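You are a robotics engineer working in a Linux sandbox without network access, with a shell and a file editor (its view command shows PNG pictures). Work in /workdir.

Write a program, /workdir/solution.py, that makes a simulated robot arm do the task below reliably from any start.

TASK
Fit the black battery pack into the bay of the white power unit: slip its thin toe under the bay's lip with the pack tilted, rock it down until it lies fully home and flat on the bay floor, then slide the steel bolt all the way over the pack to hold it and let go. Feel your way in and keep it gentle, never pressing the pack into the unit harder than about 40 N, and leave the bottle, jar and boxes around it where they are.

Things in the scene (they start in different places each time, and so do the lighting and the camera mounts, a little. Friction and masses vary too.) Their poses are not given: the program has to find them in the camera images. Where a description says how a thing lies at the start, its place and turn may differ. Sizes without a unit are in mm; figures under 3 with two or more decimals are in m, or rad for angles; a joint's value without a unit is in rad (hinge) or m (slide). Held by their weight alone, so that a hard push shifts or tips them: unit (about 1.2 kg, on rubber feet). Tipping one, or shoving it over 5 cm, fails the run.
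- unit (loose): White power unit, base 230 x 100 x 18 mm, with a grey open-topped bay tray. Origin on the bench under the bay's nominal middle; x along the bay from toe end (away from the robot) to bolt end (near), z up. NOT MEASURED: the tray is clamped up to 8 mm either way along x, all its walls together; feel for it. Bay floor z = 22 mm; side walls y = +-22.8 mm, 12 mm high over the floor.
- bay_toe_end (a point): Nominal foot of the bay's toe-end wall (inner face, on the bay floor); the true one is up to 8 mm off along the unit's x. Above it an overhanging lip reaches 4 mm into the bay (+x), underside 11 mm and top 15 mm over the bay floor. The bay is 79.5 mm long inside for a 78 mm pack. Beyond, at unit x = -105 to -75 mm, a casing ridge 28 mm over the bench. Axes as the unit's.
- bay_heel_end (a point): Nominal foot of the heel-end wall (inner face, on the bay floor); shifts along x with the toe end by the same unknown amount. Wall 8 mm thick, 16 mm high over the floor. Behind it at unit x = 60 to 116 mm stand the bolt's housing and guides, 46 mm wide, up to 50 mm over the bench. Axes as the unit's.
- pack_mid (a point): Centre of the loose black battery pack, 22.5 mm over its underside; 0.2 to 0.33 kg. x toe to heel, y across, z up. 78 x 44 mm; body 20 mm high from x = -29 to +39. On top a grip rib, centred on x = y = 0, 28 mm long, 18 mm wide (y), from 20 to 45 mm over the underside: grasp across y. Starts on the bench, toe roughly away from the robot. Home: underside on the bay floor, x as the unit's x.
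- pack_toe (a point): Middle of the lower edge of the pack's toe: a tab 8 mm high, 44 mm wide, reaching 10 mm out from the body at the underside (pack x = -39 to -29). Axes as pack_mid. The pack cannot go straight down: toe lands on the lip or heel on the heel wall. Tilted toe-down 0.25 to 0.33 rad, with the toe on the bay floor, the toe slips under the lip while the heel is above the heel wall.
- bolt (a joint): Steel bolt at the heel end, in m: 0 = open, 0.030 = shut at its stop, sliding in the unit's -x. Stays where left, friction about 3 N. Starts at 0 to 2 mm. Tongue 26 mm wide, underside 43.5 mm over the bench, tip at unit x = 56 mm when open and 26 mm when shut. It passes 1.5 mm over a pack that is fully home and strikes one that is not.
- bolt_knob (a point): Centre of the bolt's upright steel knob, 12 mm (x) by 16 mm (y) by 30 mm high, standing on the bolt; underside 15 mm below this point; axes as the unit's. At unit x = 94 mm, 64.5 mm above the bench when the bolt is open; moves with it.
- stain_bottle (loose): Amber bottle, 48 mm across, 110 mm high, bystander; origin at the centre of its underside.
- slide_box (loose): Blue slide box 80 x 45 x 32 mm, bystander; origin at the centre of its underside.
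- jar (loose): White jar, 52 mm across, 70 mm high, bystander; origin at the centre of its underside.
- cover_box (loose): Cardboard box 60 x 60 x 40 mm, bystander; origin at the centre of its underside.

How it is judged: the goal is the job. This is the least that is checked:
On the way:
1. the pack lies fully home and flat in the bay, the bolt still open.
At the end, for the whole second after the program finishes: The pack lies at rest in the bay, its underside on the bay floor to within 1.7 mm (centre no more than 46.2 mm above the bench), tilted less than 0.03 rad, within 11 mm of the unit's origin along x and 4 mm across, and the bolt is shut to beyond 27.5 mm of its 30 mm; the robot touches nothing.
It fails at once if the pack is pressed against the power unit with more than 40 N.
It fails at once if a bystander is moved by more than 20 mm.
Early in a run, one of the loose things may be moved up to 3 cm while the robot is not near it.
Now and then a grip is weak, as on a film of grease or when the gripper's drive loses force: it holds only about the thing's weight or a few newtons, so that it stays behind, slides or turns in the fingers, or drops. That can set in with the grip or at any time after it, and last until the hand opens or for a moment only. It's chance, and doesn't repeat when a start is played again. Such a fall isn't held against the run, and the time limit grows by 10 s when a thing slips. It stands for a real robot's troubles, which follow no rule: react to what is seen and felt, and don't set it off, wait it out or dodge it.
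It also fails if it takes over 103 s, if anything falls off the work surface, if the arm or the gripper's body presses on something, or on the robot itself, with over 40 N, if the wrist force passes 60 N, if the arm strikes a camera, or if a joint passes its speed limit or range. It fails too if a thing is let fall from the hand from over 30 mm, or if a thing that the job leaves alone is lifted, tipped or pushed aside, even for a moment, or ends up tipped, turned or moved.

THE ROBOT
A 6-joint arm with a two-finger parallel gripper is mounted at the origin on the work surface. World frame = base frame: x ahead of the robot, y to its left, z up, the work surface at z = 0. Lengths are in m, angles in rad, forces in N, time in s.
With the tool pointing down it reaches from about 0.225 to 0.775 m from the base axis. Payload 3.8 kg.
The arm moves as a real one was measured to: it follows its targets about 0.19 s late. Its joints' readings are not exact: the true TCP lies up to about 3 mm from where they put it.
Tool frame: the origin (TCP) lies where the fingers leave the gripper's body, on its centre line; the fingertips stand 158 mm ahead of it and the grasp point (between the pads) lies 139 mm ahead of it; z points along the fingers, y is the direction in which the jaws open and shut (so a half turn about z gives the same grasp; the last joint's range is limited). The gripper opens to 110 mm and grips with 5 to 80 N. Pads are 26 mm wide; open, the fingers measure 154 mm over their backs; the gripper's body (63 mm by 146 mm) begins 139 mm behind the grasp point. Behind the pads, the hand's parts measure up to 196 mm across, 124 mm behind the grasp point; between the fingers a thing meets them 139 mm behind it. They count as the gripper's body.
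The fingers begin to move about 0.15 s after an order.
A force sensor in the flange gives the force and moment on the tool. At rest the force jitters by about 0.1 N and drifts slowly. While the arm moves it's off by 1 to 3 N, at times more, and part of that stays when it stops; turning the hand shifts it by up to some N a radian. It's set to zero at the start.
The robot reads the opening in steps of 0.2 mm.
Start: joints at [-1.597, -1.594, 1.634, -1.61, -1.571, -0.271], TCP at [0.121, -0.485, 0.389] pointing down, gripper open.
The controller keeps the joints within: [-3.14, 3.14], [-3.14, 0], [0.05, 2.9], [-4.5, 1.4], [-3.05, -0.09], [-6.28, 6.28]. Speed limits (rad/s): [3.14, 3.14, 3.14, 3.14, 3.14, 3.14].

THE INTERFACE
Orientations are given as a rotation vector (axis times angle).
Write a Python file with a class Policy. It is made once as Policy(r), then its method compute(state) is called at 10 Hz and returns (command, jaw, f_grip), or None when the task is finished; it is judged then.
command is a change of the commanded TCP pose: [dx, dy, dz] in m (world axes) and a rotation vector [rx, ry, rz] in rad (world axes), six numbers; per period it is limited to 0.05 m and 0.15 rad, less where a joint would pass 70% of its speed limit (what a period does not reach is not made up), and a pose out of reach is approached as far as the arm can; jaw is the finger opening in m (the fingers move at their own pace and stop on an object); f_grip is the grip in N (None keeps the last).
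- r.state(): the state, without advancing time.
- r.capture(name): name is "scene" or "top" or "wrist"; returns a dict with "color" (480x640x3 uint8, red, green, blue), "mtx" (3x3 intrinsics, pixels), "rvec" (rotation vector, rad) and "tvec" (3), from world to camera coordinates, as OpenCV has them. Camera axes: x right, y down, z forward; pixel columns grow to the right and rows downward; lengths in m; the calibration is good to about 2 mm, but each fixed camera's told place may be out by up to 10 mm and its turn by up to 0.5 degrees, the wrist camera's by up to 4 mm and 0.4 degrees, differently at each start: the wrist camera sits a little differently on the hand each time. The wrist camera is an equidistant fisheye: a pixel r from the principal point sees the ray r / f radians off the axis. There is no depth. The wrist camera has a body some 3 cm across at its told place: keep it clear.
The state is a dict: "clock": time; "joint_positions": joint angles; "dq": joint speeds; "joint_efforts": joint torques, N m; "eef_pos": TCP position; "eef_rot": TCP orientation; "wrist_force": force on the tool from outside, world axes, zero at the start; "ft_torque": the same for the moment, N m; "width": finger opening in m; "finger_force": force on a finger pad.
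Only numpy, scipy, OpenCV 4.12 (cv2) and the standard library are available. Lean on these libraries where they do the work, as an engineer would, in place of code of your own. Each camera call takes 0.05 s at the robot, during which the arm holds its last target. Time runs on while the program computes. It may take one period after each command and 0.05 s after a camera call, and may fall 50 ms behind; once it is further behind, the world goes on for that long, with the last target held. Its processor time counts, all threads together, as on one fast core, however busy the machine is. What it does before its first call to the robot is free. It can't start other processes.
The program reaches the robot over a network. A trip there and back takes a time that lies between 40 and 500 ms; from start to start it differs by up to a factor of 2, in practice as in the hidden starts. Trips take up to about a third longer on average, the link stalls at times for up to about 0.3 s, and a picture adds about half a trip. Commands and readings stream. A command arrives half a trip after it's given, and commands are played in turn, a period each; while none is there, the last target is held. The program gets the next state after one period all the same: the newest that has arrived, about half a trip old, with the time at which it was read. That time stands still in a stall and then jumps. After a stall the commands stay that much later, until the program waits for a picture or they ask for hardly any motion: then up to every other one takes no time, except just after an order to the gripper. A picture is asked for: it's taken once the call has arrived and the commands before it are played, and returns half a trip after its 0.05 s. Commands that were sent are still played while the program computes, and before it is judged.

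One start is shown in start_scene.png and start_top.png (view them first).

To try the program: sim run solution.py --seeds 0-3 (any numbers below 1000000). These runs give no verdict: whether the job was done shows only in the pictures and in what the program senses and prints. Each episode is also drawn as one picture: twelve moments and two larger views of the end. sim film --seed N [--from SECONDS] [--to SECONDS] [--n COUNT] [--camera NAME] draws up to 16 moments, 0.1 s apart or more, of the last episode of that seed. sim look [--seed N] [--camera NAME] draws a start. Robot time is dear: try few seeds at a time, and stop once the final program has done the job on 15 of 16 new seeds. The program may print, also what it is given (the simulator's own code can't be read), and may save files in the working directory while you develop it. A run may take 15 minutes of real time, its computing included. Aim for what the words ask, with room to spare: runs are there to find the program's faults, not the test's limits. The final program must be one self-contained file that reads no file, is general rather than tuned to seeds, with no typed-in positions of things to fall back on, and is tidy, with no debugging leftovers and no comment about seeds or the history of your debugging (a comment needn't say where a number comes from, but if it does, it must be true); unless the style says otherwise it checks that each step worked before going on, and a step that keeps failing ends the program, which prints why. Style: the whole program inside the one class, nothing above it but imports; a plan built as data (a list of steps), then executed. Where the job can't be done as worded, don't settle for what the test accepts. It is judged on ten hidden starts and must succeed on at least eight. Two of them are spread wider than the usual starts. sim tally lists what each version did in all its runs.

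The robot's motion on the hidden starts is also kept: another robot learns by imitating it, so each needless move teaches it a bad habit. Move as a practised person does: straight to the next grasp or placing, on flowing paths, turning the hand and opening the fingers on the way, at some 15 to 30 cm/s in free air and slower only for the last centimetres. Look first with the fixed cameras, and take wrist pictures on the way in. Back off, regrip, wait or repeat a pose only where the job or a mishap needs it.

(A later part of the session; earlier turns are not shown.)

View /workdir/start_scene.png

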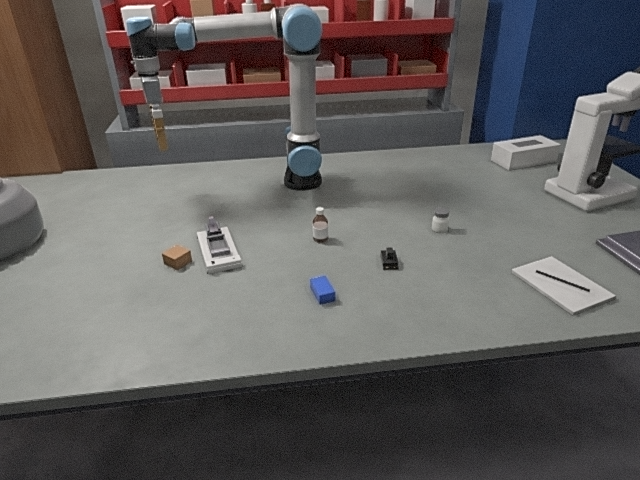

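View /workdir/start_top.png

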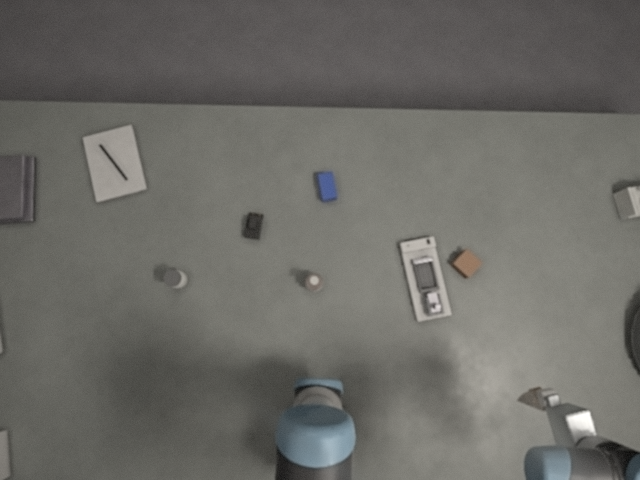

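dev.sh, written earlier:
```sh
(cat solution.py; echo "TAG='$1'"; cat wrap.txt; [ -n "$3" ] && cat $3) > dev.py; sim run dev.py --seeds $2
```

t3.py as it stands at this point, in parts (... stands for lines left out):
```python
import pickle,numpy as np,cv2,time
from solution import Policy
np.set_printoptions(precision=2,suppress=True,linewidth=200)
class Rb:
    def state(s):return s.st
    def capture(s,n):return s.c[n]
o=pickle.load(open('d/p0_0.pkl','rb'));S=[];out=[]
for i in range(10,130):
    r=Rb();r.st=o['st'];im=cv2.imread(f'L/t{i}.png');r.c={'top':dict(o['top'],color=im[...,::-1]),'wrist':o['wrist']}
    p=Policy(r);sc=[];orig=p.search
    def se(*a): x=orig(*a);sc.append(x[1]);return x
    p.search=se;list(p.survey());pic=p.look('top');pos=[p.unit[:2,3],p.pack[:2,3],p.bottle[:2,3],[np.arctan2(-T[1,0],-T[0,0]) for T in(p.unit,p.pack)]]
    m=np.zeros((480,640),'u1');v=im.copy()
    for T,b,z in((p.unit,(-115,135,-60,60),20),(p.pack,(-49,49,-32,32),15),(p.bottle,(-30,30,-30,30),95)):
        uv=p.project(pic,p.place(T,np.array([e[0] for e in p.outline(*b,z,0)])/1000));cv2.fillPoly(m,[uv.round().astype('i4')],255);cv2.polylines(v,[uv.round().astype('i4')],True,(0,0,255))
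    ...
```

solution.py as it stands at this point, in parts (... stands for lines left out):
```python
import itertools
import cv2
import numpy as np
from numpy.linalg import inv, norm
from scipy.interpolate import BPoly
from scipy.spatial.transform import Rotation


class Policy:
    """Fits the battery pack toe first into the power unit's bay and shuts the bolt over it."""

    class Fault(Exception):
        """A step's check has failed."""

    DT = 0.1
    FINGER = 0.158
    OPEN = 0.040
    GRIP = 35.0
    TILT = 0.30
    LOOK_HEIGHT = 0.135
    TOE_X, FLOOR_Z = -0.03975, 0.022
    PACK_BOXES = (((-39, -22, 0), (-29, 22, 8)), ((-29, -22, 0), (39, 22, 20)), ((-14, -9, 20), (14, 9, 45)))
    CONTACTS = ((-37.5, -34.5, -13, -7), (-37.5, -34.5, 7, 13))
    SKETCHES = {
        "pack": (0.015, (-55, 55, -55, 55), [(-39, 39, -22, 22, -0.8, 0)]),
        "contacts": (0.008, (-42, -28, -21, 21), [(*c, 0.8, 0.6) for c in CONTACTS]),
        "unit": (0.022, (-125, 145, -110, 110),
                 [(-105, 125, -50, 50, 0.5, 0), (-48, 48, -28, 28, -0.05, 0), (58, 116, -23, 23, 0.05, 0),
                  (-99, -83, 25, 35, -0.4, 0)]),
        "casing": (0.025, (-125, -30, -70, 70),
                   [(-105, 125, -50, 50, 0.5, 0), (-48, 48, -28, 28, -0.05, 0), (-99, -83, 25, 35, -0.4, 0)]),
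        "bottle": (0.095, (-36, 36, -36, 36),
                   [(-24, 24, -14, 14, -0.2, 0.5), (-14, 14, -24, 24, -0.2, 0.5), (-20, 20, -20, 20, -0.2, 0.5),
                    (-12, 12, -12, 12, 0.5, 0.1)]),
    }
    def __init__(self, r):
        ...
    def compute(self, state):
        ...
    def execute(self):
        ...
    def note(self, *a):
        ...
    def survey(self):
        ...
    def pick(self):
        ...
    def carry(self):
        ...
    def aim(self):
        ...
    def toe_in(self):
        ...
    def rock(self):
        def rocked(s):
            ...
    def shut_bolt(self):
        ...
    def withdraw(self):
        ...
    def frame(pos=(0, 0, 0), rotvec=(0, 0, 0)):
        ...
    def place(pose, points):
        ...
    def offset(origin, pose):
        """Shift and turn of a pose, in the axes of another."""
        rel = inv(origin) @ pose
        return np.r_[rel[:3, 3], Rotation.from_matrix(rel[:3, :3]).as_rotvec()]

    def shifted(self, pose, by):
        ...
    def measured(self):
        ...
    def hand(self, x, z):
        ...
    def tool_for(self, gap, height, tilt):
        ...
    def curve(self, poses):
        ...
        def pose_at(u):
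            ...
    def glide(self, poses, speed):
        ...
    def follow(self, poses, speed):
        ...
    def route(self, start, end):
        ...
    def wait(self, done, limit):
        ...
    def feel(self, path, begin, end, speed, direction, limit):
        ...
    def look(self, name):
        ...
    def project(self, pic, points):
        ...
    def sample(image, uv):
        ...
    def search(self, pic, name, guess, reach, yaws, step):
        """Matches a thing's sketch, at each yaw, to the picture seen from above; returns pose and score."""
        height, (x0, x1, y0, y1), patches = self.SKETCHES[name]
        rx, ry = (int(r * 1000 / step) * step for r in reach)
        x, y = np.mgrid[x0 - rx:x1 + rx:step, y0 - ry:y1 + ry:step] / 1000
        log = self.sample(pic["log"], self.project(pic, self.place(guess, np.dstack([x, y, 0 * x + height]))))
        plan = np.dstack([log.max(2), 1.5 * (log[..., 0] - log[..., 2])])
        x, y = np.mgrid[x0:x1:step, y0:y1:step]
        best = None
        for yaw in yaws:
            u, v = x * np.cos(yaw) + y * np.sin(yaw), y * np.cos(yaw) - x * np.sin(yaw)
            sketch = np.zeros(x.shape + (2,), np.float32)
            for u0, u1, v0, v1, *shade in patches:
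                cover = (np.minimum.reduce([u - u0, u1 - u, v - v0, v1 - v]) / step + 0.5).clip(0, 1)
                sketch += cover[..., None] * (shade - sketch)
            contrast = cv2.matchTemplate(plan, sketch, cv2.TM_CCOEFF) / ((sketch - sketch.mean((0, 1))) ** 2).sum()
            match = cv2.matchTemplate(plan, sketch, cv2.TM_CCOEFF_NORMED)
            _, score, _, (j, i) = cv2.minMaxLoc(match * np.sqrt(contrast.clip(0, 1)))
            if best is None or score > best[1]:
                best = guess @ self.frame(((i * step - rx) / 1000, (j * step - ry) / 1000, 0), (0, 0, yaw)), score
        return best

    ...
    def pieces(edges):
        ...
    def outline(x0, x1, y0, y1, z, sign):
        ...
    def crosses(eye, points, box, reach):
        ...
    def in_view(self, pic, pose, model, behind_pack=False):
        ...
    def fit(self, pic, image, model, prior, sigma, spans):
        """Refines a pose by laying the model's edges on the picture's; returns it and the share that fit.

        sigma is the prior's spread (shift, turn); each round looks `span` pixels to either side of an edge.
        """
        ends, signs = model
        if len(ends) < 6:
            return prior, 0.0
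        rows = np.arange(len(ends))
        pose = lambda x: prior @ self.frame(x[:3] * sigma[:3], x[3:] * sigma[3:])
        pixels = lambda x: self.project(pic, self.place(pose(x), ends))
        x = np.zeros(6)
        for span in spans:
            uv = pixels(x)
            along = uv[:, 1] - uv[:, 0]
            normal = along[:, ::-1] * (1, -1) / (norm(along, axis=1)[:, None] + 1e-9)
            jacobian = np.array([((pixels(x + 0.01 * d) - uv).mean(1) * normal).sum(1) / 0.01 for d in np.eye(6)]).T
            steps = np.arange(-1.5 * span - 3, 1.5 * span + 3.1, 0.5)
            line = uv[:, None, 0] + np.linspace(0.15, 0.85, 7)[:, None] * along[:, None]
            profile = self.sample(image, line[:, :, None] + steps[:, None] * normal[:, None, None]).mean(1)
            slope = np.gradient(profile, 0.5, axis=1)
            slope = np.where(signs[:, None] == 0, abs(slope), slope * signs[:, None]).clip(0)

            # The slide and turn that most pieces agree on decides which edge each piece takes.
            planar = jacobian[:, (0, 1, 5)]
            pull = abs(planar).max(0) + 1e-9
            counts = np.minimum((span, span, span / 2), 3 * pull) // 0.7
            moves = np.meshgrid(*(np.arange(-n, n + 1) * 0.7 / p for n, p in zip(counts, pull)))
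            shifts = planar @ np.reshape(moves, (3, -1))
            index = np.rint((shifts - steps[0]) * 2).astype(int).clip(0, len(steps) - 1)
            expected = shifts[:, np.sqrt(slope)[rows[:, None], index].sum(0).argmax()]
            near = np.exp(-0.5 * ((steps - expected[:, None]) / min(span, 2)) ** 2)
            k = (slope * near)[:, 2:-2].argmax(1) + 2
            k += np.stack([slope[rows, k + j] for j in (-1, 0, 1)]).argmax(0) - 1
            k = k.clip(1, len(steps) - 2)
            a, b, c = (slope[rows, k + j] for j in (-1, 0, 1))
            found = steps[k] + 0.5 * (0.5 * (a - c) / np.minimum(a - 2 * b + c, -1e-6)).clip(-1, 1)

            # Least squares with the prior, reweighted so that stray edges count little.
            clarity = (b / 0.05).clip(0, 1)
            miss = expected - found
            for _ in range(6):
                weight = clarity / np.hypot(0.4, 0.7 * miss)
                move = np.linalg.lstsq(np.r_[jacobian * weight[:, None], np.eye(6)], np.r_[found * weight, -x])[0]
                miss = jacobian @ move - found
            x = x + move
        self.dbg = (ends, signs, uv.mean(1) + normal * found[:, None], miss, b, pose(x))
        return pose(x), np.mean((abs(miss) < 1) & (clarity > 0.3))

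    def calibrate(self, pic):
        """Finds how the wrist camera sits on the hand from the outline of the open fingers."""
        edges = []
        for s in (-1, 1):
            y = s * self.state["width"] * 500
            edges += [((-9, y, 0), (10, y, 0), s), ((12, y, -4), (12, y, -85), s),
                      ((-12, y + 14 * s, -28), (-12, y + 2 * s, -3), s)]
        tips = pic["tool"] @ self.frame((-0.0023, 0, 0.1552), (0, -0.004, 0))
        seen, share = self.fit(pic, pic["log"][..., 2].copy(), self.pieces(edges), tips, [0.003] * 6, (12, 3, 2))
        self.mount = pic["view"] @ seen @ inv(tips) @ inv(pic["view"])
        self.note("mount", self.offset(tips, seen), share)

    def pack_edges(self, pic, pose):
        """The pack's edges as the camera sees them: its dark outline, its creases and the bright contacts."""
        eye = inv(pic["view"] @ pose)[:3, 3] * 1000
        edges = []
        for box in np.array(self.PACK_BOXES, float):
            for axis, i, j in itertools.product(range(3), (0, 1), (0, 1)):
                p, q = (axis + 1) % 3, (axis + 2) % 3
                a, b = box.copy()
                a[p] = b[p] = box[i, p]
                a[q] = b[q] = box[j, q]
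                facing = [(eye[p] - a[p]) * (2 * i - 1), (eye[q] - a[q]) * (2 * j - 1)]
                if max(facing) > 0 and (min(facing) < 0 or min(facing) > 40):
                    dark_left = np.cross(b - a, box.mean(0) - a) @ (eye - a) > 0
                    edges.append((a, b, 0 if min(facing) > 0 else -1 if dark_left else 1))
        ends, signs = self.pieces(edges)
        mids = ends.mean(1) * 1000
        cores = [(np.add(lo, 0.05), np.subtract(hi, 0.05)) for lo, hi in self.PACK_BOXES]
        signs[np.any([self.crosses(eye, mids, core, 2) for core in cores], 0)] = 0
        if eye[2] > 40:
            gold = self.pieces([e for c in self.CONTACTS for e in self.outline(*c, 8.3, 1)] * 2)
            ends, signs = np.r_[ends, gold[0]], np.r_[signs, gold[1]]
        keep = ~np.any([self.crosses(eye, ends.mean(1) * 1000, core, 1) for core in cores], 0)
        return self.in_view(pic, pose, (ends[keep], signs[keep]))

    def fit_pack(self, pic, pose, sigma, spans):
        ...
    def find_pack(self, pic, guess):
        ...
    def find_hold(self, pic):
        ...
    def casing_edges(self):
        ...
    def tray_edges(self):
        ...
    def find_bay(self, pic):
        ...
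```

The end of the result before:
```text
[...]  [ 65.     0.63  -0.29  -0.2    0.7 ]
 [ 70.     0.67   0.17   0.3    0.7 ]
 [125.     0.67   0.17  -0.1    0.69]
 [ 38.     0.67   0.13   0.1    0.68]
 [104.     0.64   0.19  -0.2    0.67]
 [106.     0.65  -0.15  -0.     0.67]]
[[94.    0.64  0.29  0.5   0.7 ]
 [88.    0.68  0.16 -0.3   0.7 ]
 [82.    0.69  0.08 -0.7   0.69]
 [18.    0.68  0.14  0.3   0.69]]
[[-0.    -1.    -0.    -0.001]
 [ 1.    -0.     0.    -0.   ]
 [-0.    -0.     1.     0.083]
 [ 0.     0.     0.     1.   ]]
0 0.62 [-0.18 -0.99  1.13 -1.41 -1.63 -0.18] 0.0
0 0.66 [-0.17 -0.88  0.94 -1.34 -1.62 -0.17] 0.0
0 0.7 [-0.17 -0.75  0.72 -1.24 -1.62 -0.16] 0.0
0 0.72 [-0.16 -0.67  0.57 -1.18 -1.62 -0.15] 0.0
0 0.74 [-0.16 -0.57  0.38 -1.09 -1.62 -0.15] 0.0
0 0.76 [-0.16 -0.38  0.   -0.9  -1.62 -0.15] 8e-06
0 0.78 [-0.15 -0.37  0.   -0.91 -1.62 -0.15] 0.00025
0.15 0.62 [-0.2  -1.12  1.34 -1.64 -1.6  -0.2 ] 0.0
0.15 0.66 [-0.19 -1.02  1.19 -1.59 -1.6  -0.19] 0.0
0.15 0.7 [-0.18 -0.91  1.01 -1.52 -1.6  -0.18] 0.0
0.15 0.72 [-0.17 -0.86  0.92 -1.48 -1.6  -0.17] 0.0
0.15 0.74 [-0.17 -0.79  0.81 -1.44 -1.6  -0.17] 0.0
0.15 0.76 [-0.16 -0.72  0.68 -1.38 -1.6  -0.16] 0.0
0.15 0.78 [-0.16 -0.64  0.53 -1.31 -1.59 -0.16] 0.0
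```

```bash
cd /workdir; cp solution.py v1.py; cat > solution.py <<'E'
import itertools

import cv2
import numpy as np
from numpy.linalg import inv, norm
from scipy.interpolate import BPoly
from scipy.spatial.transform import Rotation


class Policy:
    """Fits the battery pack toe first into the power unit's bay and shuts the bolt over it.

    Poses are 4x4 matrices in m. `unit` and `pack` have their origins on their undersides, `bay` at the foot
    of the toe wall, and `hold` is the pack in the tool frame. Shapes used for vision are in mm.
    Steps are generators that yield one tool pose per period and may return the name of the step to go to.
    """

    class Fault(Exception):
        """A check has failed. `remedy` names the step to go to, if not the plan's usual one."""

        def __init__(self, why, remedy=None):
            super().__init__(why)
            self.remedy = remedy

    DT = 0.1
    TIME_LIMIT = 110.0
    MAX_FAULTS = 4          # per step
    FINGER = 0.158          # TCP to fingertips
    GRIP = 35.0
    OPEN = 0.040
    LEAN = 0.15             # the hand leans back on the rib, so that the tilted pack needs less reach
    TILT = 0.30
    ENTRY_GAP = 0.009       # toe to toe wall, going down past the lip
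    ENTRY_HEIGHT = 0.019    # toe over the floor at the last look
    TOE_WALL = (-0.03975, 0, 0.022)
    PACK_LENGTH, TOE_HEIGHT = 0.078, 0.008
    KNOB_TOUCH = 0.113      # unit x of the fingertips' middle when they meet the open bolt's knob
    KNOB_HEIGHT = 0.063
    BOLT_TRAVEL = 0.030

    PACK_BOXES = (((-39, -22, 0), (-29, 22, 8)), ((-29, -22, 0), (39, 22, 20)), ((-14, -9, 20), (14, 9, 45)))
    CONTACTS = ((-37.5, -34.5, -13, -7), (-37.5, -34.5, 7, 13))
    FINGER_SECTION = ((0, 158), (3, 158), (16, 128), (42, 50), (0, 40))
    UNIT_PATCHES = [(-115, 135, -62, 62, -0.17, 0), (-105, 125, -50, 50, 0.3, 0), (-42, 48, -27, 27, -0.2, 0),
                    (48, 118, -24, 24, -0.07, 0), (-100, -84, 25, 35, -0.3, 0)]
    # Things from above: height in m, window, and patches (x0, x1, y0, y1, log brightness, redness).
    SKETCHES = {
        "pack": (0.015, (-55, 55, -55, 55), [(-39, 39, -22, 22, -0.8, 0)]),
        "contacts": (0.008, (-18, 18, -18, 18), [(-1.5, 1.5, y - 3, y + 3, 0.8, 0.6) for y in (-10, 10)]),
        "unit": (0.022, (-125, 145, -100, 100), UNIT_PATCHES),
        "casing": (0.025, (-125, -30, -70, 70), UNIT_PATCHES),
        "bottle": (0.095, (-33, 33, -33, 33),
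                   [(-x, x, -y, y, -0.08, 0.17) for x, y in ((23, 11), (11, 23), (18, 18))]
                   + [(-x, x, -y, y, 0.4, 0.05) for x, y in ((12, 7), (7, 12))]),
    }

    def __init__(self, r):
        self.robot = r
        self.state = r.state()
        self.forces = [self.state["wrist_force"]]
        self.target = self.measured()
        self.jaw = self.state["width"]
        self.told = self.mount = None       # the wrist camera's told place on the hand, and its correction
        self.unit = self.bay = self.pack = self.bottle = self.bench_spot = self.hold = None
        self.losses = 0                     # looks spent on a pack that is not where it was last seen

        # (name, action, next step, step after a fault)
        self.plan = [
            ("survey", self.survey, "find pack", "survey"),
            ("find pack", self.approach_pack, "grip", "find pack"),
            ("grip", self.grip, "carry", "let go"),
            ("carry", self.carry, "aim", "let go"),
            ("aim", self.aim, "lower toe", "back out"),
            ("lower toe", self.lower_toe, "hook toe", "back out"),
            ("hook toe", self.hook_toe, "rock", "let go"),
            ("rock", self.rock, "release", "let go"),
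            ("release", self.release, "shut bolt", "let go"),
            ("shut bolt", self.shut_bolt, "withdraw", "open bolt"),
            ("withdraw", self.withdraw, None, "open bolt"),
            # Only after a fault:
            ("back out", self.back_out, "aim", "let go"),
            ("set down", self.set_down, "let go", "let go"),
            ("open bolt", self.open_bolt, "let go", "let go"),
            ("let go", self.let_go, "find pack", "let go"),
        ]
        self.ticks = self.execute()

    def compute(self, state):
        self.state = state
        self.forces.append(state["wrist_force"])
        pose = next(self.ticks, None)
        if pose is None:
            return None
        turn = Rotation.from_matrix(pose[:3, :3] @ self.target[:3, :3].T).as_rotvec()
        command = np.r_[pose[:3, 3] - self.target[:3, 3], turn]
        self.target = pose
        return command, self.jaw, self.GRIP

    def execute(self):
        steps = {name: rest for name, *rest in self.plan}
        faults = dict.fromkeys(steps, 0)
        name = self.plan[0][0]
        while name:
            action, following, fallback = steps[name]
            try:
                name = (yield from self.watch(action())) or following
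            except self.Fault as fault:
                faults[name] += 1
                print(f"{self.state['clock']:.1f} s, {name}: {fault}")
                if faults[name] >= self.MAX_FAULTS or self.state["clock"] > self.TIME_LIMIT:
                    print(f"Giving up: '{name}' keeps failing ({fault}).")
                    return
                name = fault.remedy or fallback
        print("Done: the pack is home and the bolt is shut.")

    def watch(self, step):
        """Runs a step, and breaks it off if the pack leaves the fingers."""
        while True:
            if self.hold is not None:
                self.check(self.state["width"] > 0.011, "the pack slipped out of the fingers", "let go")
                self.pack = self.measured() @ self.hold
            try:
                pose = next(step)
            except StopIteration as end:
                return end.value
            yield pose

    def check(self, passed, why, remedy=None):
        if not passed:
            raise self.Fault(why, remedy)

    # ---- The job

    def survey(self):
        self.calibrate(self.look("wrist"))
        top = self.look("top")
        bench, reach = self.frame((0.54, 0, 0), (0, 0, np.pi)), (0.26, 0.46)
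        pack_yaws = np.arange(-1.5, 1.51, 0.2)
        self.unit, unit_score = self.search(top, "unit", bench, reach, np.arange(-0.8, 0.81, 0.1), 5)
        self.bottle, bottle_score = self.search(top, "bottle", bench, reach, [0], 3)
        self.pack, pack_score = self.search(top, "pack", bench, reach, pack_yaws, 4)
        if pack_score < 0.65:
            # Glare can make the pack look paler from above than a shadow does.
            seen, pack_score = self.search(self.look("scene"), "pack", bench, reach, pack_yaws, 5)
            near = self.frame(seen[:3, 3], (0, 0, np.pi))
            self.pack = self.search(top, "pack", near, (0.04, 0.04), pack_yaws, 4)[0]
        self.check(min(unit_score, bottle_score, pack_score) > 0.25, "unit, pack or bottle not seen")
        self.bay = self.unit @ self.frame(self.TOE_WALL)
        self.bench_spot = self.pack
        yield from ()

    def approach_pack(self):
        """Comes in over the pack, looking from high up and again from just over the rib."""
        self.jaw = self.OPEN
        lost = self.losses > 0
        over = self.level(self.pack) @ self.on_rib(0.04, 0.07 + 0.04 * max(self.losses, 1))
        rise = self.shifted(self.target, (0, 0, max(0, over[2, 3] - self.target[2, 3])))
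        yield from self.glide([rise, rise, over] if lost else [over], 0.30)
        self.losses += 1
        pic = self.look("wrist")
        if lost and self.near_unit(self.pack, 0.12):
            self.find_unit(pic)
        self.pack = self.find_pack(pic, self.pack, 0.04 + 0.04 * self.losses if lost else 0.06, lost)
        if lost and self.is_home(self.pack):
            yield from self.glide([self.unit @ self.hand(0.04, 0.10)], 0.15)
            return "release"
        for _ in range(4):
            yield from self.glide([self.pack @ self.on_rib(0, 0.07), self.pack @ self.on_rib(0, 0.04)], 0.18)
            before, self.pack = self.pack, self.track_pack(self.look("wrist"))
            if norm(self.offset(before, self.pack)[:2]) < 0.003:
                self.losses = 0
                return None
        raise self.Fault("the pack does not keep still")

    def grip(self):
        if not self.near_unit(self.pack, 0.03) and self.pack[2, 3] < 0.005:
            self.bench_spot = self.level(self.pack)
        self.jaw = 0.032
        zero = self.force()
        for pose in self.glide([self.pack @ self.on_rib(0, 0.025), self.pack @ self.on_rib()], 0.08):
            self.check(norm(self.state["wrist_force"] - zero) < 10, "the fingers struck something")
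            yield pose
        self.jaw = 0.0
        self.check((yield from self.wait(self.gripping, 2.0)), "no firm grip on the rib")
        self.hold = inv(self.on_rib())

    def carry(self):
        gap, side, height = self.offset(self.bay, self.pack @ self.frame((-self.PACK_LENGTH / 2, 0, 0)))[:3]
        if -0.003 < gap < 0.008 and abs(side) < 0.005 and height < 0.008:
            yield from self.glide([self.tool_for(self.ENTRY_GAP, 0.001, self.TILT)], 0.02)    # out from under the lip
        yield from self.follow(self.route(self.tool_for(self.ENTRY_GAP, 0.05, self.TILT)), 0.25)

    def aim(self):
        """Lines the toe up with the bay, measuring both in the same pictures."""
        for look in range(5):
            pic = self.look("wrist")
            self.check(self.gripping() and self.measure_hold(pic), "the pack is slipping in the fingers", "set down")
            before = self.bay
            self.check(self.find_unit(pic, look > 0), "the bay is not seen")
            if look and norm(self.offset(before, self.bay)[:2]) < 0.002:
                return
            heights = (self.ENTRY_HEIGHT,) if look else (0.04, self.ENTRY_HEIGHT)
            yield from self.glide([self.tool_for(self.ENTRY_GAP, h, self.TILT) for h in heights], 0.08)
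        raise self.Fault("the unit does not keep still")

    def lower_toe(self):
        down = lambda s: self.tool_for(self.ENTRY_GAP, s, self.TILT)
        yield from self.glide([down(self.ENTRY_HEIGHT - 0.002)], 0.03)
        floor = yield from self.feel(down, self.ENTRY_HEIGHT - 0.002, 0.001, -0.005, 0.02, 3.0)
        self.check(floor is not None, "the floor was not felt", "let go")
        self.check(floor < 0.004, "the pack landed on the tray's rim")
        self.bay = self.bay @ self.frame((0, 0, floor))

    def hook_toe(self):
        touch = self.TOE_HEIGHT * np.sin(self.TILT)
        ahead = lambda s: self.tool_for(s, 0.001, self.TILT)
        zero = np.median(self.forces[-15:-5], axis=0)
        yield ahead(self.ENTRY_GAP)
        yield from self.wait(lambda: (self.state["wrist_force"] - zero)[2] < 1.5, 1.0)
        wall = yield from self.feel(ahead, self.ENTRY_GAP, touch + 0.002, touch - 0.004, 0.015, 2.5, zero)
        self.check(wall is not None and wall < touch + 0.0035, "the toe wall was not felt where it should be")
        self.bay = self.bay @ self.frame((wall - touch, 0, 0))

    def rock(self):
        """Swings the heel down with the toe just clear of its wall, then feels the pack onto the floor."""
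        def rocked(heel):
            tilt = max(heel, 0) / self.PACK_LENGTH
            return self.tool_for(self.TOE_HEIGHT * np.sin(tilt) + 0.0004, 0.001 + min(heel, 0), tilt)

        top = self.TILT * self.PACK_LENGTH
        zero = np.median(self.forces[-15:-8], axis=0)
        yield rocked(top)
        heel = yield from self.feel(rocked, top, 0.001, -0.004, 0.016, 5.0, zero, self.bay[:3, 2])
        self.check(heel is not None, "the pack does not bear on the floor")
        self.check(heel < 0.005, "the heel is caught")
        yield rocked(heel)

    def release(self):
        """Lets go, passes the knob with the fingers either side of it, and sees that the pack is home."""
        self.jaw, self.hold = self.OPEN, None
        self.check((yield from self.wait(lambda: self.state["width"] > 0.02, 2.0)), "the fingers do not open")
        via = [self.shifted(self.target, (0, 0, 0.018)), self.unit @ self.hand(0.02, self.KNOB_HEIGHT + 0.004)]
        yield from self.glide([*via, self.unit @ self.hand(self.KNOB_TOUCH + 0.006, self.KNOB_HEIGHT)], 0.18)
        self.jaw = 0.0
        yield self.target
        pic = self.look("wrist")
        self.pack, share = self.best_pack(pic, self.bay_poses(), (0.002, 0.001, 0.001, 0.01, 0.01, 0.01))
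        self.check(share > 0.4 and self.is_home(self.pack), "the pack is not home")

    def shut_bolt(self):
        yield from self.wait(lambda: self.state["width"] < 0.008, 1.5)
        push = lambda s: self.unit @ self.hand(self.KNOB_TOUCH - s, self.KNOB_HEIGHT)
        nearly = self.BOLT_TRAVEL - 0.003
        stuck = yield from self.feel(push, -0.006, nearly, nearly, 0.03, 7.5)
        self.check(stuck is None, "the bolt sticks")
        yield from self.feel(push, nearly, nearly, self.BOLT_TRAVEL + 0.005, 0.03, 2.5)

    def withdraw(self):
        clear = self.KNOB_TOUCH - self.BOLT_TRAVEL + 0.012
        yield from self.glide([self.unit @ self.hand(clear, z) for z in (self.KNOB_HEIGHT, 0.115)], 0.15)
        pic = self.look("wrist")
        self.check(self.find_unit(pic, True), "the unit is not seen")
        self.check(self.bolt_travel(pic) > self.BOLT_TRAVEL - 0.0018, "the bolt is not shut")

    # ---- Recovery

    def back_out(self):
        rise = self.tool_for(self.ENTRY_GAP, 0.05, self.TILT)[2, 3] - self.target[2, 3]
        yield from self.glide([self.shifted(self.target, (0, 0, max(rise, 0.02)))], 0.10)

    def set_down(self):
        """Puts the pack back on the bench, to take a fresh grip."""
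        down = lambda s: self.bench_spot @ self.on_rib(0, s)
        yield from self.follow(self.route(down(0.025), True), 0.20)
        touch = yield from self.feel(down, 0.025, 0, 0, 0.03, 6.0)
        if touch is not None:
            yield down(touch)

    def open_bolt(self):
        push = lambda s: self.unit @ self.hand(s, self.KNOB_HEIGHT)
        self.jaw = self.OPEN
        yield from self.wait(lambda: self.state["width"] > 0.03, 2.0)
        yield from self.glide([push(0.043)], 0.08)
        self.jaw = 0.0
        yield from self.wait(lambda: self.state["width"] < 0.008, 2.0)
        yield from self.feel(push, 0.043, 0.072, 0.076, 0.03, 7.5)
        yield from self.glide([self.unit @ self.frame((-0.004, 0, 0)) @ inv(self.unit) @ self.target], 0.03)

    def let_go(self):
        self.jaw, self.hold, self.losses = self.OPEN, None, 1
        here = self.measured()
        if norm((here - self.target)[:3, 3]) < 0.01:
            yield here
        self.check((yield from self.wait(lambda: self.state["width"] > 0.03, 2.0)), "the fingers do not open")

    # ---- Poses

    @staticmethod
    def frame(pos=(0, 0, 0), rotvec=(0, 0, 0)):
        pose = np.eye(4)
        pose[:3, :3] = cv2.Rodrigues(np.array(rotvec, float))[0]
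        pose[:3, 3] = pos
        return pose

    @staticmethod
    def place(pose, points):
        return np.asarray(points) @ pose[:3, :3].T + pose[:3, 3]

    @staticmethod
    def offset(origin, pose):
        """Shift and turn of a pose, in the axes of another."""
        relative = inv(origin) @ pose
        return np.r_[relative[:3, 3], Rotation.from_matrix(relative[:3, :3]).as_rotvec()]

    def shifted(self, pose, by):
        return self.frame(by) @ pose

    def level(self, pose):
        """The same place and heading, flat on the bench."""
        return self.frame((*pose[:2, 3], 0), (0, 0, np.arctan2(pose[1, 0], pose[0, 0])))

    def measured(self):
        return self.frame(self.state["eef_pos"], self.state["eef_rot"])

    def tips(self, tool):
        return self.place(tool, (0, 0, self.FINGER))

    def hand(self, x, z, lean=0.0):
        """The tool pointing down at a thing, fingertips at its (x, 0, z), camera on its -x side."""
        return self.frame((x, 0, z), (0, lean, 0)) @ self.frame((0, 0, self.FINGER), (np.pi, 0, 0))

    def on_rib(self, back=0.0, up=0.0):
        return self.hand(back, 0.025 + up, self.LEAN)

    def in_bay(self, gap, height, tilt):
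        """The pack with its toe's lower edge this far from the toe wall and the floor."""
        return self.bay @ self.frame((gap, 0, height), (0, -tilt, 0)) @ self.frame((self.PACK_LENGTH / 2, 0, 0))

    def tool_for(self, gap, height, tilt):
        return self.in_bay(gap, height, tilt) @ inv(self.hold)

    def bay_poses(self):
        """The ways a pack can rest between the side walls: home, heel on its wall, or toe on the lip."""
        heel_up = [self.in_bay(gap, 0, np.arctan2(0.016, 0.0795 - gap)) for gap in (0.003, 0.008, 0.013)]
        return [self.in_bay(0.0007, 0, 0), *heel_up, self.in_bay(0.001, 0.0156, -0.2)]

    def is_home(self, pack):
        return (abs(self.offset(self.bay_poses()[0], pack)) < (0.005, 0.003, 0.005, 0.08, 0.08, 0.05)).all()

    def near_unit(self, pose, margin):
        return (abs(self.offset(self.unit, pose)[:2]) < np.add((0.135, 0.06), margin)).all()

    # ---- Motion and touch

    def glide(self, poses, speed):
        yield from self.follow([self.target, *poses], speed)

    def follow(self, poses, speed):
        """Moves the fingertips along the poses' Bezier curve, easing in and out and turning on the way."""
        curve = BPoly(np.array([self.tips(p) for p in poses])[:, None], [0, 1])(np.linspace(0, 1, 60))
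        run = np.r_[0, np.cumsum(norm(np.diff(curve, axis=0), axis=1) + 1e-9)]
        turn = self.offset(poses[0], poses[-1])[3:]
        ramp = np.clip(speed / 0.4, 0.2, 0.6)
        t = np.arange(0.5 * self.DT, max(run[-1] / speed, norm(turn) / 0.6) + ramp, self.DT)
        pace = np.sin(np.pi / 2 * (np.minimum(t, t[::-1]) / ramp).clip(0, 1)) ** 2
        for done in np.cumsum(pace) / pace.sum():
            turned = np.sin(np.pi / 2 * min(done / 0.9, 1)) ** 2
            pose = poses[0] @ self.frame(rotvec=turn * turned)
            pose[:3, 3] = [np.interp(done * run[-1], run, axis) for axis in curve.T] - pose[:3, 2] * self.FINGER
            yield pose

    def route(self, end, descend=False):
        """The shortest low arc that carries the pack to `end`, clear of the bottle and the bolt's knob."""
        a, b = ((pose @ self.hold)[:3, 3] for pose in (self.target, end))
        side = np.cross((0, 0, 1), b - a) / (norm((b - a)[:2]) + 1e-9)
        obstacles = ((self.bottle[:3, 3], 0.125, 0.13), (self.place(self.unit, (0.094, 0, 0)), 0.09, 0.10))
        options = []
        for swing, height in itertools.product(np.arange(-0.24, 0.25, 0.02), (0.09, 0.13, 0.17, 0.21)):
            via = np.array([a, a + 0.3 * (b - a) + swing * side, a + 0.75 * (b - a) + swing * side] + [b] * descend)
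            via[:, 2] = height
            path = BPoly(np.array([a, *via, b])[:, None], [0, 1])(np.linspace(0, 1, 40))
            cost = norm(np.diff(path, axis=0), axis=1).sum() + 2 * height
            for centre, radius, top in obstacles:
                gap = norm((path - centre)[:, :2], axis=1)
                cost += 20 * np.minimum(min(radius, gap[0], gap[-1]) - gap, top - path[:, 2]).max().clip(0)
            options.append((cost, via))
        via = min(options, key=lambda option: option[0])[1]
        return [self.target, *(self.shifted(self.target, point - a) for point in via), end]

    def wait(self, done, limit):
        for _ in range(round(limit / self.DT)):
            if done():
                return True
            yield self.target
        return done()

    def force(self):
        return np.median(self.forces[-4:], axis=0)

    def gripping(self):
        return 0.013 < self.state["width"] < 0.020 and self.state["finger_force"] > 0.5 * self.GRIP

    def feel(self, path, begin, slow, end, speed, limit, zero=None, against=None):
        """Follows path(s) until the force against it passes the limit; returns s at the touch, or None.

        It creeps from `slow` on. The target never gets far ahead of where the arm was last seen,
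        which bounds the force however late the readings come.
        """
        sense = np.sign(end - begin)
        marks = np.arange(begin, end + sense * 0.001, sense * 0.0001)
        places = np.array([self.tips(path(s)) for s in marks])
        zero = self.force() if zero is None else zero
        against = (places[0] - places[-1]) / norm(places[0] - places[-1]) if against is None else against
        sent, slow, length = 0.0, abs(slow - begin), abs(end - begin)
        for _ in range(120):
            seen = abs(marks[norm(places - self.tips(self.measured()), axis=1).argmin()] - begin)
            force = (self.state["wrist_force"] - zero) @ against
            if force > limit:
                return begin + sense * (seen - force / 15000)     # less what the fingers and contacts gave
            if sent >= length and seen > length - (0.0005 if slow < length else 0.003):
                break
            brisk = min(sent + speed * self.DT, seen + 0.35 * speed, slow)
            creep = min(sent + 0.0004, seen + 0.0018)
            sent = min(length, max(sent, brisk, creep))
            yield path(begin + sense * sent)
        return None

    # ---- Vision: tools

    def look(self, camera):
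        shot = self.robot.capture(camera)
        self.state = self.robot.state()
        view = self.frame(shot["tvec"], shot["rvec"])
        color = cv2.GaussianBlur(shot["color"].astype(np.float32), (0, 0), 0.7)
        pic = {"mtx": shot["mtx"], "view": view, "tool": None, "log": np.log(color + 10),
               "grey": np.log(color @ np.float32([0.4, 0.45, 0.15]) + 10)}
        if camera == "wrist":
            if self.mount is None:
                self.told = view @ self.measured()
            else:
                pic["view"] = self.mount @ view
            pic["tool"] = inv(view) @ self.told
        return pic

    def project(self, pic, points):
        q = self.place(pic["view"], points)
        r = np.hypot(q[..., 0], q[..., 1]) + 1e-12
        gain = 1 / q[..., 2] if pic["tool"] is None else np.arctan2(r, q[..., 2]) / r
        return q[..., :2] * gain[..., None] * np.diag(pic["mtx"])[:2] + pic["mtx"][:2, 2]

    @staticmethod
    def sample(image, uv):
        grid = uv.reshape(len(uv), -1, 2).astype(np.float32)
        values = cv2.remap(image, grid, None, cv2.INTER_LINEAR, borderMode=cv2.BORDER_REPLICATE)
        return values.reshape(uv.shape[:-1] + image.shape[2:])

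    def hidden(self, pic, with_pack=False):
        """Mask of the wrist picture's border and of what the hand, and the pack in it, cover."""
        half = self.state["width"] * 500
        solids = [(pic["tool"], [(x, s * (half + y), z) for x in (-15, 13) for y, z in self.FINGER_SECTION])
                  for s in (-1, 1)]
        if with_pack:
            solids += [(pic["tool"] @ self.hold, list(itertools.product(*zip(*box)))) for box in self.PACK_BOXES]
        mask = np.full(pic["grey"].shape, 255, np.uint8)
        mask[2:420, 2:-2] = 0
        for origin, corners in solids:
            uv = self.project(pic, self.place(origin, np.array(corners) / 1000))
            cv2.fillConvexPoly(mask, cv2.convexHull(uv.round().astype(np.int32)), 255)
        return cv2.dilate(mask, np.ones((5, 5), np.uint8))

    def in_view(self, pic, pose, model, with_pack=False):
        ends, signs = model
        keep = self.sample(self.hidden(pic, with_pack), self.project(pic, self.place(pose, ends))).max(1) == 0
        return ends[keep], signs[keep]

    def search(self, pic, name, guess, reach, yaws, step):
        """Matches a thing's sketch, at each yaw, to the picture seen from above; returns pose and score."""
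        height, (x0, x1, y0, y1), patches = self.SKETCHES[name]
        rx, ry = (int(r * 1000 / step) * step for r in reach)
        x, y = np.mgrid[x0 - rx:x1 + rx:step, y0 - ry:y1 + ry:step] / 1000
        uv = self.project(pic, self.place(guess, np.dstack([x, y, np.full_like(x, height)])))
        log = self.sample(pic["log"], uv)
        plan = np.dstack([np.maximum.reduce(cv2.split(log)), 1.5 * (log[..., 0] - log[..., 2])])
        if pic["tool"] is not None:
            plan[self.sample(self.hidden(pic), uv) > 0] = np.median(plan, (0, 1))
        x, y = np.mgrid[x0:x1:step, y0:y1:step]
        found = []
        for yaw in yaws:
            u, v = x * np.cos(yaw) + y * np.sin(yaw), y * np.cos(yaw) - x * np.sin(yaw)
            sketch = np.zeros(x.shape + (2,), np.float32)
            for u0, u1, v0, v1, *shade in patches:
                cover = (np.minimum.reduce([u - u0, u1 - u, v - v0, v1 - v]) / (1.5 * step) + 0.5).clip(0, 1)
                sketch += cover[..., None] * (shade - sketch)
            contrast = cv2.matchTemplate(plan, sketch, cv2.TM_CCOEFF) / ((sketch - sketch.mean((0, 1))) ** 2).sum()
            match = cv2.matchTemplate(plan, sketch, cv2.TM_CCOEFF_NORMED)
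            _, score, _, (j, i) = cv2.minMaxLoc(match * np.sqrt(contrast.clip(0, 1)))
            found.append((guess @ self.frame(((i * step - rx) / 1000, (j * step - ry) / 1000, 0), (0, 0, yaw)), score))
        return self.best(found)

    @staticmethod
    def best(found):
        return max(found, key=lambda result: result[1])

    @staticmethod
    def pieces(edges):
        """Cuts edges (from, to, sign) into short pieces. Sign 1: brighter on the left; 0: either way."""
        ends, signs = [], []
        for a, b, sign in edges:
            cuts = np.linspace(a, b, max(2, round(norm(np.subtract(b, a)) / 7) + 1))
            ends += zip(cuts[:-1], cuts[1:])
            signs += [sign] * (len(cuts) - 1)
        return np.array(ends) / 1000, np.array(signs)

    @staticmethod
    def outline(x0, x1, y0, y1, z, sign):
        corners = [(x0, y0, z), (x1, y0, z), (x1, y1, z), (x0, y1, z)]
        return [(a, b, sign) for a, b in zip(corners, corners[1:] + corners[:1])]

    @staticmethod
    def crosses(eye, points, box, reach):
        """Whether the rays from the eye enter the box before `reach` times the way to the points."""
        t = (np.array(box)[:, None] - eye) / (points - eye + 1e-9)
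        enter, leave = t.min(0).max(1), t.max(0).min(1)
        return (enter < leave) & (enter < reach)

    def fit(self, pic, model, prior, sigma, spans, image=None):
        """Refines a pose by laying the model's edges on the picture's; returns it and the share that fit.

        sigma is the prior's spread (shift, turn); each round looks `span` pixels to either side of an edge.
        """
        ends, signs = model
        if len(ends) < 6:
            return prior, 0.0
        image = pic["grey"] if image is None else image
        rows = np.arange(len(ends))
        pose = lambda x: prior @ self.frame(x[:3] * sigma[:3], x[3:] * sigma[3:])
        pixels = lambda x: self.project(pic, self.place(pose(x), ends))
        x = np.zeros(6)
        for span in spans:
            uv = pixels(x)
            along = uv[:, 1] - uv[:, 0]
            normal = along[:, ::-1] * (1, -1) / (norm(along, axis=1)[:, None] + 1e-9)
            jacobian = np.array([((pixels(x + 0.01 * d) - uv).mean(1) * normal).sum(1) / 0.01 for d in np.eye(6)]).T
            steps = np.arange(-1.5 * span - 3, 1.5 * span + 3.1, 0.5)
            line = uv[:, None, 0] + np.linspace(0.15, 0.85, 7)[:, None] * along[:, None]
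            profile = self.sample(image, line[:, :, None] + steps[:, None] * normal[:, None, None]).mean(1)
            slope = np.gradient(profile, 0.5, axis=1)
            slope = np.where(signs[:, None] == 0, abs(slope), slope * signs[:, None]).clip(0)

            # The slide and turn that most pieces agree on decides which edge each piece takes.
            planar = jacobian[:, (0, 1, 5)]
            pull = abs(planar).max(0) + 1e-9
            counts = np.minimum((span, span, span / 2), 3 * pull) // 0.7
            moves = np.meshgrid(*(np.arange(-n, n + 1) * 0.7 / p for n, p in zip(counts, pull)))
            shifts = planar @ np.reshape(moves, (3, -1))
            index = np.rint((shifts - steps[0]) * 2).astype(int).clip(0, len(steps) - 1)
            expected = shifts[:, np.sqrt(slope)[rows[:, None], index].sum(0).argmax()]
            near = np.exp(-0.5 * ((steps - expected[:, None]) / min(span, 2)) ** 2)
            k = (slope * near)[:, 2:-2].argmax(1) + 2
            k += np.stack([slope[rows, k + j] for j in (-1, 0, 1)]).argmax(0) - 1
            a, b, c = (slope[rows, k + j] for j in (-1, 0, 1))
            found = steps[k] + 0.5 * (0.5 * (a - c) / np.minimum(a - 2 * b + c, -1e-6)).clip(-1, 1)

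            # Least squares with the prior, reweighted so that stray edges count little.
            clarity = (b / 0.05).clip(0, 1)
            miss = expected - found
            for _ in range(6):
                weight = clarity / np.hypot(0.4, 0.7 * miss)
                move = np.linalg.lstsq(np.r_[jacobian * weight[:, None], np.eye(6)], np.r_[found * weight, -x])[0]
                miss = jacobian @ move - found
            x = x + move
        return pose(x), np.mean((abs(miss) < 1) & (clarity > 0.3))

    # ---- Vision: the things

    def calibrate(self, pic):
        """Finds how the wrist camera sits on the hand from the outline of the open fingers."""
        edges = []
        for s in (-1, 1):
            y = s * self.state["width"] * 500
            edges += [((-9, y, 0), (10, y, 0), s), ((12, y, -4), (12, y, -85), s),
                      ((-12, y + 14 * s, -28), (-12, y + 2 * s, -3), s)]
        tips = pic["tool"] @ self.frame((-0.0023, 0, 0.1552), (0, -0.004, 0))
        seen, share = self.fit(pic, self.pieces(edges), tips, [0.003] * 6, (12, 3, 2), pic["log"][..., 2].copy())
        self.check(share > 0.5, "the fingers are not seen")
        self.mount = inv(pic["view"] @ tips @ inv(seen) @ pic["tool"] @ inv(self.told))

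    def contact_edges(self):
        return self.pieces([edge for contact in self.CONTACTS for edge in self.outline(*contact, 8.3, 1)])

    def pack_edges(self, pic, pose):
        """The pack's edges as the camera sees them: its dark outline, its creases and the bright contacts."""
        eye = inv(pic["view"] @ pose)[:3, 3] * 1000
        edges = []
        for box in np.array(self.PACK_BOXES, float):
            for axis, i, j in itertools.product(range(3), (0, 1), (0, 1)):
                p, q = (axis + 1) % 3, (axis + 2) % 3
                a, b = box.copy()
                a[p] = b[p] = box[i, p]
                a[q] = b[q] = box[j, q]
                facing = sorted([(eye[p] - a[p]) * (2 * i - 1), (eye[q] - a[q]) * (2 * j - 1)])
                if facing[0] > 40:
                    edges.append((a, b, 0))
                elif facing[0] < 0 < facing[1]:
                    edges.append((a, b, -1 if np.cross(b - a, box.mean(0) - a) @ (eye - a) > 0 else 1))
        ends, signs = self.pieces(edges)
        cores = [(np.add(low, 0.05), np.subtract(high, 0.05)) for low, high in self.PACK_BOXES]
        signs[np.any([self.crosses(eye, ends.mean(1) * 1000, core, 2) for core in cores], 0)] = 0
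        gold, bright = self.contact_edges()
        ends, signs = np.r_[ends, gold, gold], np.r_[signs, bright, bright]
        keep = ~np.any([self.crosses(eye, ends.mean(1) * 1000, core, 1) for core in cores], 0)
        return self.in_view(pic, pose, (ends[keep], signs[keep]))

    def best_pack(self, pic, guesses, sigma):
        """Fits the pack from each guess and polishes the most promising ones."""
        rough = [self.fit(pic, self.pack_edges(pic, pose), pose, sigma, (5, 3)) for pose in guesses]
        rough.sort(key=lambda result: -result[1])
        return self.best([self.fit(pic, self.pack_edges(pic, pose), pose, sigma, (2, 1.5)) for pose, _ in rough[:3]])

    def find_contacts(self, pic, pack, reach, yaws, step=1):
        """The pose of the pack, in the same plane, that puts its two gold contacts where they are seen."""
        contacts = self.frame((-0.036, 0, 0))
        pose, score = self.search(pic, "contacts", pack @ contacts, (reach, reach), yaws, step)
        return pose @ inv(contacts), score

    def find_pack(self, pic, guess, reach, lost):
        """Finds the pack near the guess. A lost one may point any way, and lean on something."""
        guess = self.level(guess)
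        yaws = np.arange(-1.6, 1.6, 0.15) if lost else np.arange(-0.6, 0.61, 0.15)
        body = self.search(pic, "pack", guess, (reach, reach), yaws, 3)[0]
        pose, score = self.best([self.find_contacts(pic, body @ self.frame(rotvec=(0, 0, turn)), 0.025,
                                                    np.arange(-0.3, 0.31, 0.075)) for turn in (0, np.pi)])
        if score < 0.3:
            pose, score = self.find_contacts(pic, guess, reach + 0.03, np.arange(-np.pi, np.pi, 0.13), 1.5)
        found = [self.best_pack(pic, [pose], (0.001, 0.002, 0.001, 0.002, 0.002, 0.1))] if score > 0.3 else []
        if lost and (not found or found[0][1] < 0.7 or self.near_unit(pose, 0.03)):
            if self.near_unit(body, 0):
                found.append(self.best_pack(pic, self.bay_poses(), (0.003, 0.001, 0.001, 0.01, 0.01, 0.01)))
            if score > 0.3:
                pose, share = self.best_pack(pic, self.leaning_poses(pic, pose), (0.002, 0.002, 0.004, 0.12, 0.12, 0.1))
                found.append((pose, share - 0.05))      # a free fit has an easier time
        self.check(found and self.best(found)[1] > 0.45, "the pack is not seen lying rib up")
        return self.best(found)[0]

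    def leaning_poses(self, pic, flat):
        """Raised and tilted poses that show the contacts where the flat one does."""
        eye = inv(pic["view"])[:3, 3]
        contacts = self.frame((-0.036, 0, 0.008))
        pivot = flat @ contacts
        ray = (eye - pivot[:3, 3]) / (eye[2] - pivot[2, 3])
        poses = [self.shifted(pivot, rise * ray) @ self.frame(rotvec=(roll, pitch, 0)) @ inv(contacts)
                 for rise in (0.005, 0.02, 0.035) for roll in (-0.35, 0, 0.35) for pitch in (-0.3, 0, 0.3)]
        return [pose for pose in poses if pose[2, 3] > 0]

    def track_pack(self, pic):
        """The pack once more, from close by, keeping the height and lean it was found with."""
        pose, score = self.find_contacts(pic, self.pack, 0.035, np.arange(-0.3, 0.31, 0.075))
        pose, share = self.best_pack(pic, [pose if score > 0.3 else self.pack], (0.001, 0.002, 0.001, 0.002, 0.002, 0.1))
        self.check(share > 0.4, "the pack is not seen under the hand")
        return pose

    def measure_hold(self, pic):
        """Refines where the pack sits in the hand; False if it is not where it was gripped."""
        expected = pic["tool"] @ self.hold
        sigma = (0.0015, 0.0004, 0.001, 0.002, 0.005, 0.003)
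        pose = self.fit(pic, self.pack_edges(pic, expected), expected, sigma, (5, 2))[0]
        share = self.fit(pic, self.contact_edges(), pose, [1e-4] * 6, (1.5,))[1]
        self.hold = inv(pic["tool"]) @ pose
        drift = self.offset(inv(self.on_rib()), self.hold)
        return share > 0.6 and (abs(drift[:3]) < (0.0025, 0.0012, 0.004)).all()

    def find_unit(self, pic, known=False):
        """Measures the unit by its casing, then the tray's shift along it; False if either is unclear."""
        casing = self.outline(-99.8, -84.6, 25.3, 34.7, 29, -1) * 3
        tray = [((4, -22, 15), (4, 22, 15), 0), ((0, -26, 15), (0, 26, 15), 0), ((-8, -26, -4), (-8, 26, -4), 1)]
        for s in (-1, 1):
            casing += [((-70, s * 50, 17), (60, s * 50, 17), -s), ((-102, s * 50, 27), (-78, s * 50, 27), -s)]
            tray += [((-7, s * 27.8, 15), (0, s * 27.8, 15), s), ((6, s * 27.8, 12), (78, s * 27.8, 12), s),
                     ((6, s * 22.8, 12), (78, s * 22.8, 12), 0)]
        held = self.hold is not None
        unit = self.unit
        if not known:
            unit = self.search(pic, "casing", self.level(unit), (0.06, 0.06), np.arange(-0.4, 0.41, 0.05), 2)[0]
        model = self.in_view(pic, unit, self.pieces(casing), held)
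        unit, share = self.fit(pic, model, unit, (0.005, 0.005, 0.003, 0.002, 0.002, 0.05), (8, 3, 2))
        if share < 0.7:
            return known and self.find_unit(pic)
        nominal = unit @ self.frame(self.TOE_WALL)
        model = self.in_view(pic, nominal, self.pieces(tray), held)
        self.unit = unit
        self.bay, share = self.fit(pic, model, nominal, (0.008, 0.0002, 0.0002, 1e-4, 1e-4, 0.001), (15, 2))
        return share > 0.4

    def bolt_travel(self, pic):
        """How far the bolt is in, from its tongue's tip over the dark pack; 0 if that is not near its stop."""
        tip = self.pieces([((26, -11, 49.5), (26, 11, 49.5), -1)] * 2)
        pose, share = self.fit(pic, tip, self.unit, (0.003, 1e-5, 1e-5, 1e-5, 1e-5, 1e-5), (5, 2))
        return self.BOLT_TRAVEL - self.offset(self.unit, pose)[0] if share > 0.5 else 0.0
E
python3 - <<'E'
s=open('/workdir/solution.py').read()
s=s.replace('''        self.mount = inv(pic["view"] @ tips @ inv(seen) @ pic["tool"] @ inv(self.told))
''','''        self.mount = pic["view"] @ seen @ inv(tips) @ pic["tool"] @ inv(self.told)
''')
open('/workdir/solution.py','w').write(s)
E
cat > wrap.txt <<'E'

import pickle, time, os, inspect
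_P=Policy
np.set_printoptions(precision=2,suppress=True,linewidth=200)
class _Rob:
    def __init__(s,r,p): s.r=r;s.p=p
    def state(s): return s.r.state()
    def capture(s,n):
        c=s.r.capture(n);p=s.p
        p.pics.append((n,c,dict({k:getattr(p,k) for k in ('mount','told','hold','unit','pack','bay','bottle','jaw','target','losses')},state=s.r.state(),step=p.cur)));return c
class Policy(_P):
    def __init__(s,r):
        s.pics=[];s.log=[];s.notes=[];s.cur='';s.fn='/workdir/d/%s_%d.pkl'%(TAG,int(time.time()*1000)%10**8);print(s.fn);s.sh=[]
        super().__init__(_Rob(r,s))
    def note(s,*a):
        t=' '.join(str(x*1000) if isinstance(x,np.ndarray) else '%.2f'%x if isinstance(x,float) else str(x) for x in a)
        s.notes.append((len(s.log),t));print('%.1f'%s.state['clock'],t)
    def pop(s): x=' '.join(s.sh[-5:]);s.sh=[];return x
    def watch(s,step):
        s.cur=step.__name__;s.notes.append((len(s.log),s.cur));return super().watch(step)
    def fit(s,*a,**k): o=super().fit(*a,**k);s.sh.append('%.2f'%o[1]);return o
    def search(s,*a): o=super().search(*a);s.sh.append('%s:%.2f'%(a[1][:4],o[1]));return o
    def check(s,ok,why,remedy=None):
        if not ok: s.note('  shares',s.pop())
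        super().check(ok,why,remedy)
    def find_pack(s,pic,g,*a): s.pop();o=super().find_pack(pic,g,*a);s.note('pack',s.offset(s.level(g),o),s.pop());return o
    def track_pack(s,pic): g=s.pack;o=super().track_pack(pic);s.note('track',s.offset(g,o),s.pop());return o
    def measure_hold(s,pic): o=super().measure_hold(pic);s.note('hold',s.offset(inv(s.on_rib()),s.hold),s.pop());return o
    def find_unit(s,pic,k=False): b=s.bay;o=super().find_unit(pic,k);s.note('bay',s.offset(b,s.bay),'tray %.1f'%(s.offset(s.unit,s.bay)[0]*1000+39.75),s.pop());return o
    def is_home(s,p): s.note('home?',s.offset(s.bay_poses()[0],p),s.pop());return super().is_home(p)
    def bolt_travel(s,pic): o=super().bolt_travel(pic);s.note('travel',o*1000,s.pop());return o
    def feel(s,*a):
        o=yield from super().feel(*a);s.note(s.cur,'felt',None if o is None else float(o*1000));return o
    def save(s): pickle.dump((s.pics,s.log,s.notes),open(s.fn,'wb'))
    def compute(s,st):
        s.log.append((st,s.target,s.jaw))
        try:o=super().compute(st)
        except Exception: s.save();raise
        if o is None or len(s.log)%300==0: s.save()
        return o
E
cat > t3.py <<'E'
import pickle,numpy as np,cv2,time,os
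from solution import Policy
np.set_printoptions(precision=2,suppress=True,linewidth=200)
class Rb:
    def state(s):return s.st
    def capture(s,n):return s.c[n]
o=pickle.load(open('d/p0_0.pkl','rb'));S=[];out=[]
for i in range(10,130):
    r=Rb();r.st=o['st'];im=cv2.imread(f'L/t{i}.png');r.c={'top':dict(o['top'],color=im[...,::-1]),'wrist':o['wrist']}
    p=Policy(r);top=p.look('top');bench,reach=p.frame((0.54,0,0),(0,0,np.pi)),(.26,.46)
    f=lambda top:[p.search(top,"unit",bench,reach,np.arange(-0.8,0.81,0.1),5),p.search(top,"pack",bench,reach,np.arange(-1.5,1.51,.2),4),p.search(top,"bottle",bench,reach,[0],3)]
    A=f(top);m=np.zeros((480,640),'u1');v=im.copy()
    for (T,_),b,z in zip(A,((-115,135,-60,60),(-49,49,-32,32),(-30,30,-30,30)),(20,15,95)):
        uv=p.project(top,p.place(T,np.array([e[0] for e in p.outline(*b,z,0)])/1000));cv2.fillPoly(m,[uv.round().astype('i4')],255);cv2.polylines(v,[uv.round().astype('i4')],True,(0,0,255))
    r.c['top']['color']=cv2.inpaint(im,m,5,cv2.INPAINT_TELEA)[...,::-1];B=f(p.look('top'));S.append([i]+[x[1] for x in A+B]);out.append(v[140:340,130:510])
S=np.array(S);print(S.min(0),S.max(0),sep='\n',end='\n');print((S[:,2]<.65).sum())
for k in range(3):
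    j=np.argsort(S[:,1+k]-S[:,4+k])[:4];print(S[j][:,[0,1+k,4+k]])
E
python3 t3.py; bash dev.sh b 1-3
```

```text
[10.    0.43  0.45  0.49  0.07  0.24  0.21]
[129.     0.81   0.93   0.9    0.2    0.61   0.44]
6
[[ 53.     0.44   0.18]
 [ 73.     0.44   0.17]
 [ 44.     0.43   0.15]
 [112.     0.45   0.14]]
[[74.    0.45  0.5 ]
 [60.    0.64  0.53]
 [24.    0.67  0.56]
 [79.    0.6   0.47]]
[[97.    0.53  0.37]
 [72.    0.52  0.34]
 [44.    0.57  0.4 ]
 [51.    0.59  0.4 ]]
seed 1: ran (10.67 s, 2.46 s of it while the program computed)
  peaks (forces smoothed over 0.04 s; joint_speed as a share of its limit): {'wrist_N': 1.08, 'joint_speed': 0.33}
  printed:
    /workdir/d/b_21008319.pkl
    4.3   shares pack:0.72 cont:0.13 cont:0.03 cont:0.12
    4.3 s, find pack: the pack is not seen lying rib up
    5.3   shares pack:0.70 cont:0.17 cont:0.06 cont:0.16
    5.3 s, find pack: the pack is not seen lying rib up
    6.7   shares pack:0.72 cont:0.14 cont:0.05 cont:0.14
    6.7 s, find pack: the pack is not seen lying rib up
    8.4   shares pack:0.73 cont:0.14 cont:0.05 cont:0.14
    8.4 s, find pack: the pack is not seen lying rib up
    Giving up: 'find pack' keeps failing (the pack is not seen lying rib up).
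seed 2: ran (10.06 s, 2.65 s of it while the program computed)
  peaks (forces smoothed over 0.04 s; joint_speed as a share of its limit): {'wrist_N': 1.1, 'joint_speed': 0.22}
  printed:
    /workdir/d/b_21008365.pkl
    3.5   shares pack:0.78 cont:0.24 cont:0.05 cont:0.24
    3.5 s, find pack: the pack is not seen lying rib up
    4.6   shares pack:0.80 cont:0.25 cont:0.04 cont:0.24
    4.6 s, find pack: the pack is not seen lying rib up
    5.8   shares pack:0.80 cont:0.20 cont:0.05 cont:0.18
    5.8 s, find pack: the pack is not seen lying rib up
    7.6   shares pack:0.79 cont:0.17 cont:0.05 cont:0.22
    7.6 s, find pack: the pack is not seen lying rib up
    Giving up: 'find pack' keeps failing (the pack is not seen lying rib up).
seed 3: ran (10.81 s, 2.5 s of it while the program computed)
  peaks (forces smoothed over 0.04 s; joint_speed as a share of its limit): {'wrist_N': 1.07, 'joint_speed': 0.24}
  printed:
    /workdir/d/b_21008321.pkl
    4.2   shares pack:0.83 cont:0.19 cont:0.05 cont:0.19
    4.2 s, find pack: the pack is not seen lying rib up
    5.3   shares pack:0.84 cont:0.20 cont:0.06 cont:0.19
    5.3 s, find pack: the pack is not seen lying rib up
    6.7   shares pack:0.84 cont:0.18 cont:0.06 cont:0.18
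    6.7 s, find pack: the pack is not seen lying rib up
    8.5   shares pack:0.84 cont:0.16 cont:0.05 cont:0.17
    8.5 s, find pack: the pack is not seen lying rib up
    Giving up: 'find pack' keeps failing (the pack is not seen lying rib up).
seed 1 drawn, picture: /workdir/pics/film_9_1.png
seed 2 drawn, picture: /workdir/pics/film_9_2.png
seed 3 drawn, picture: /workdir/pics/film_9_3.png
3 run
```

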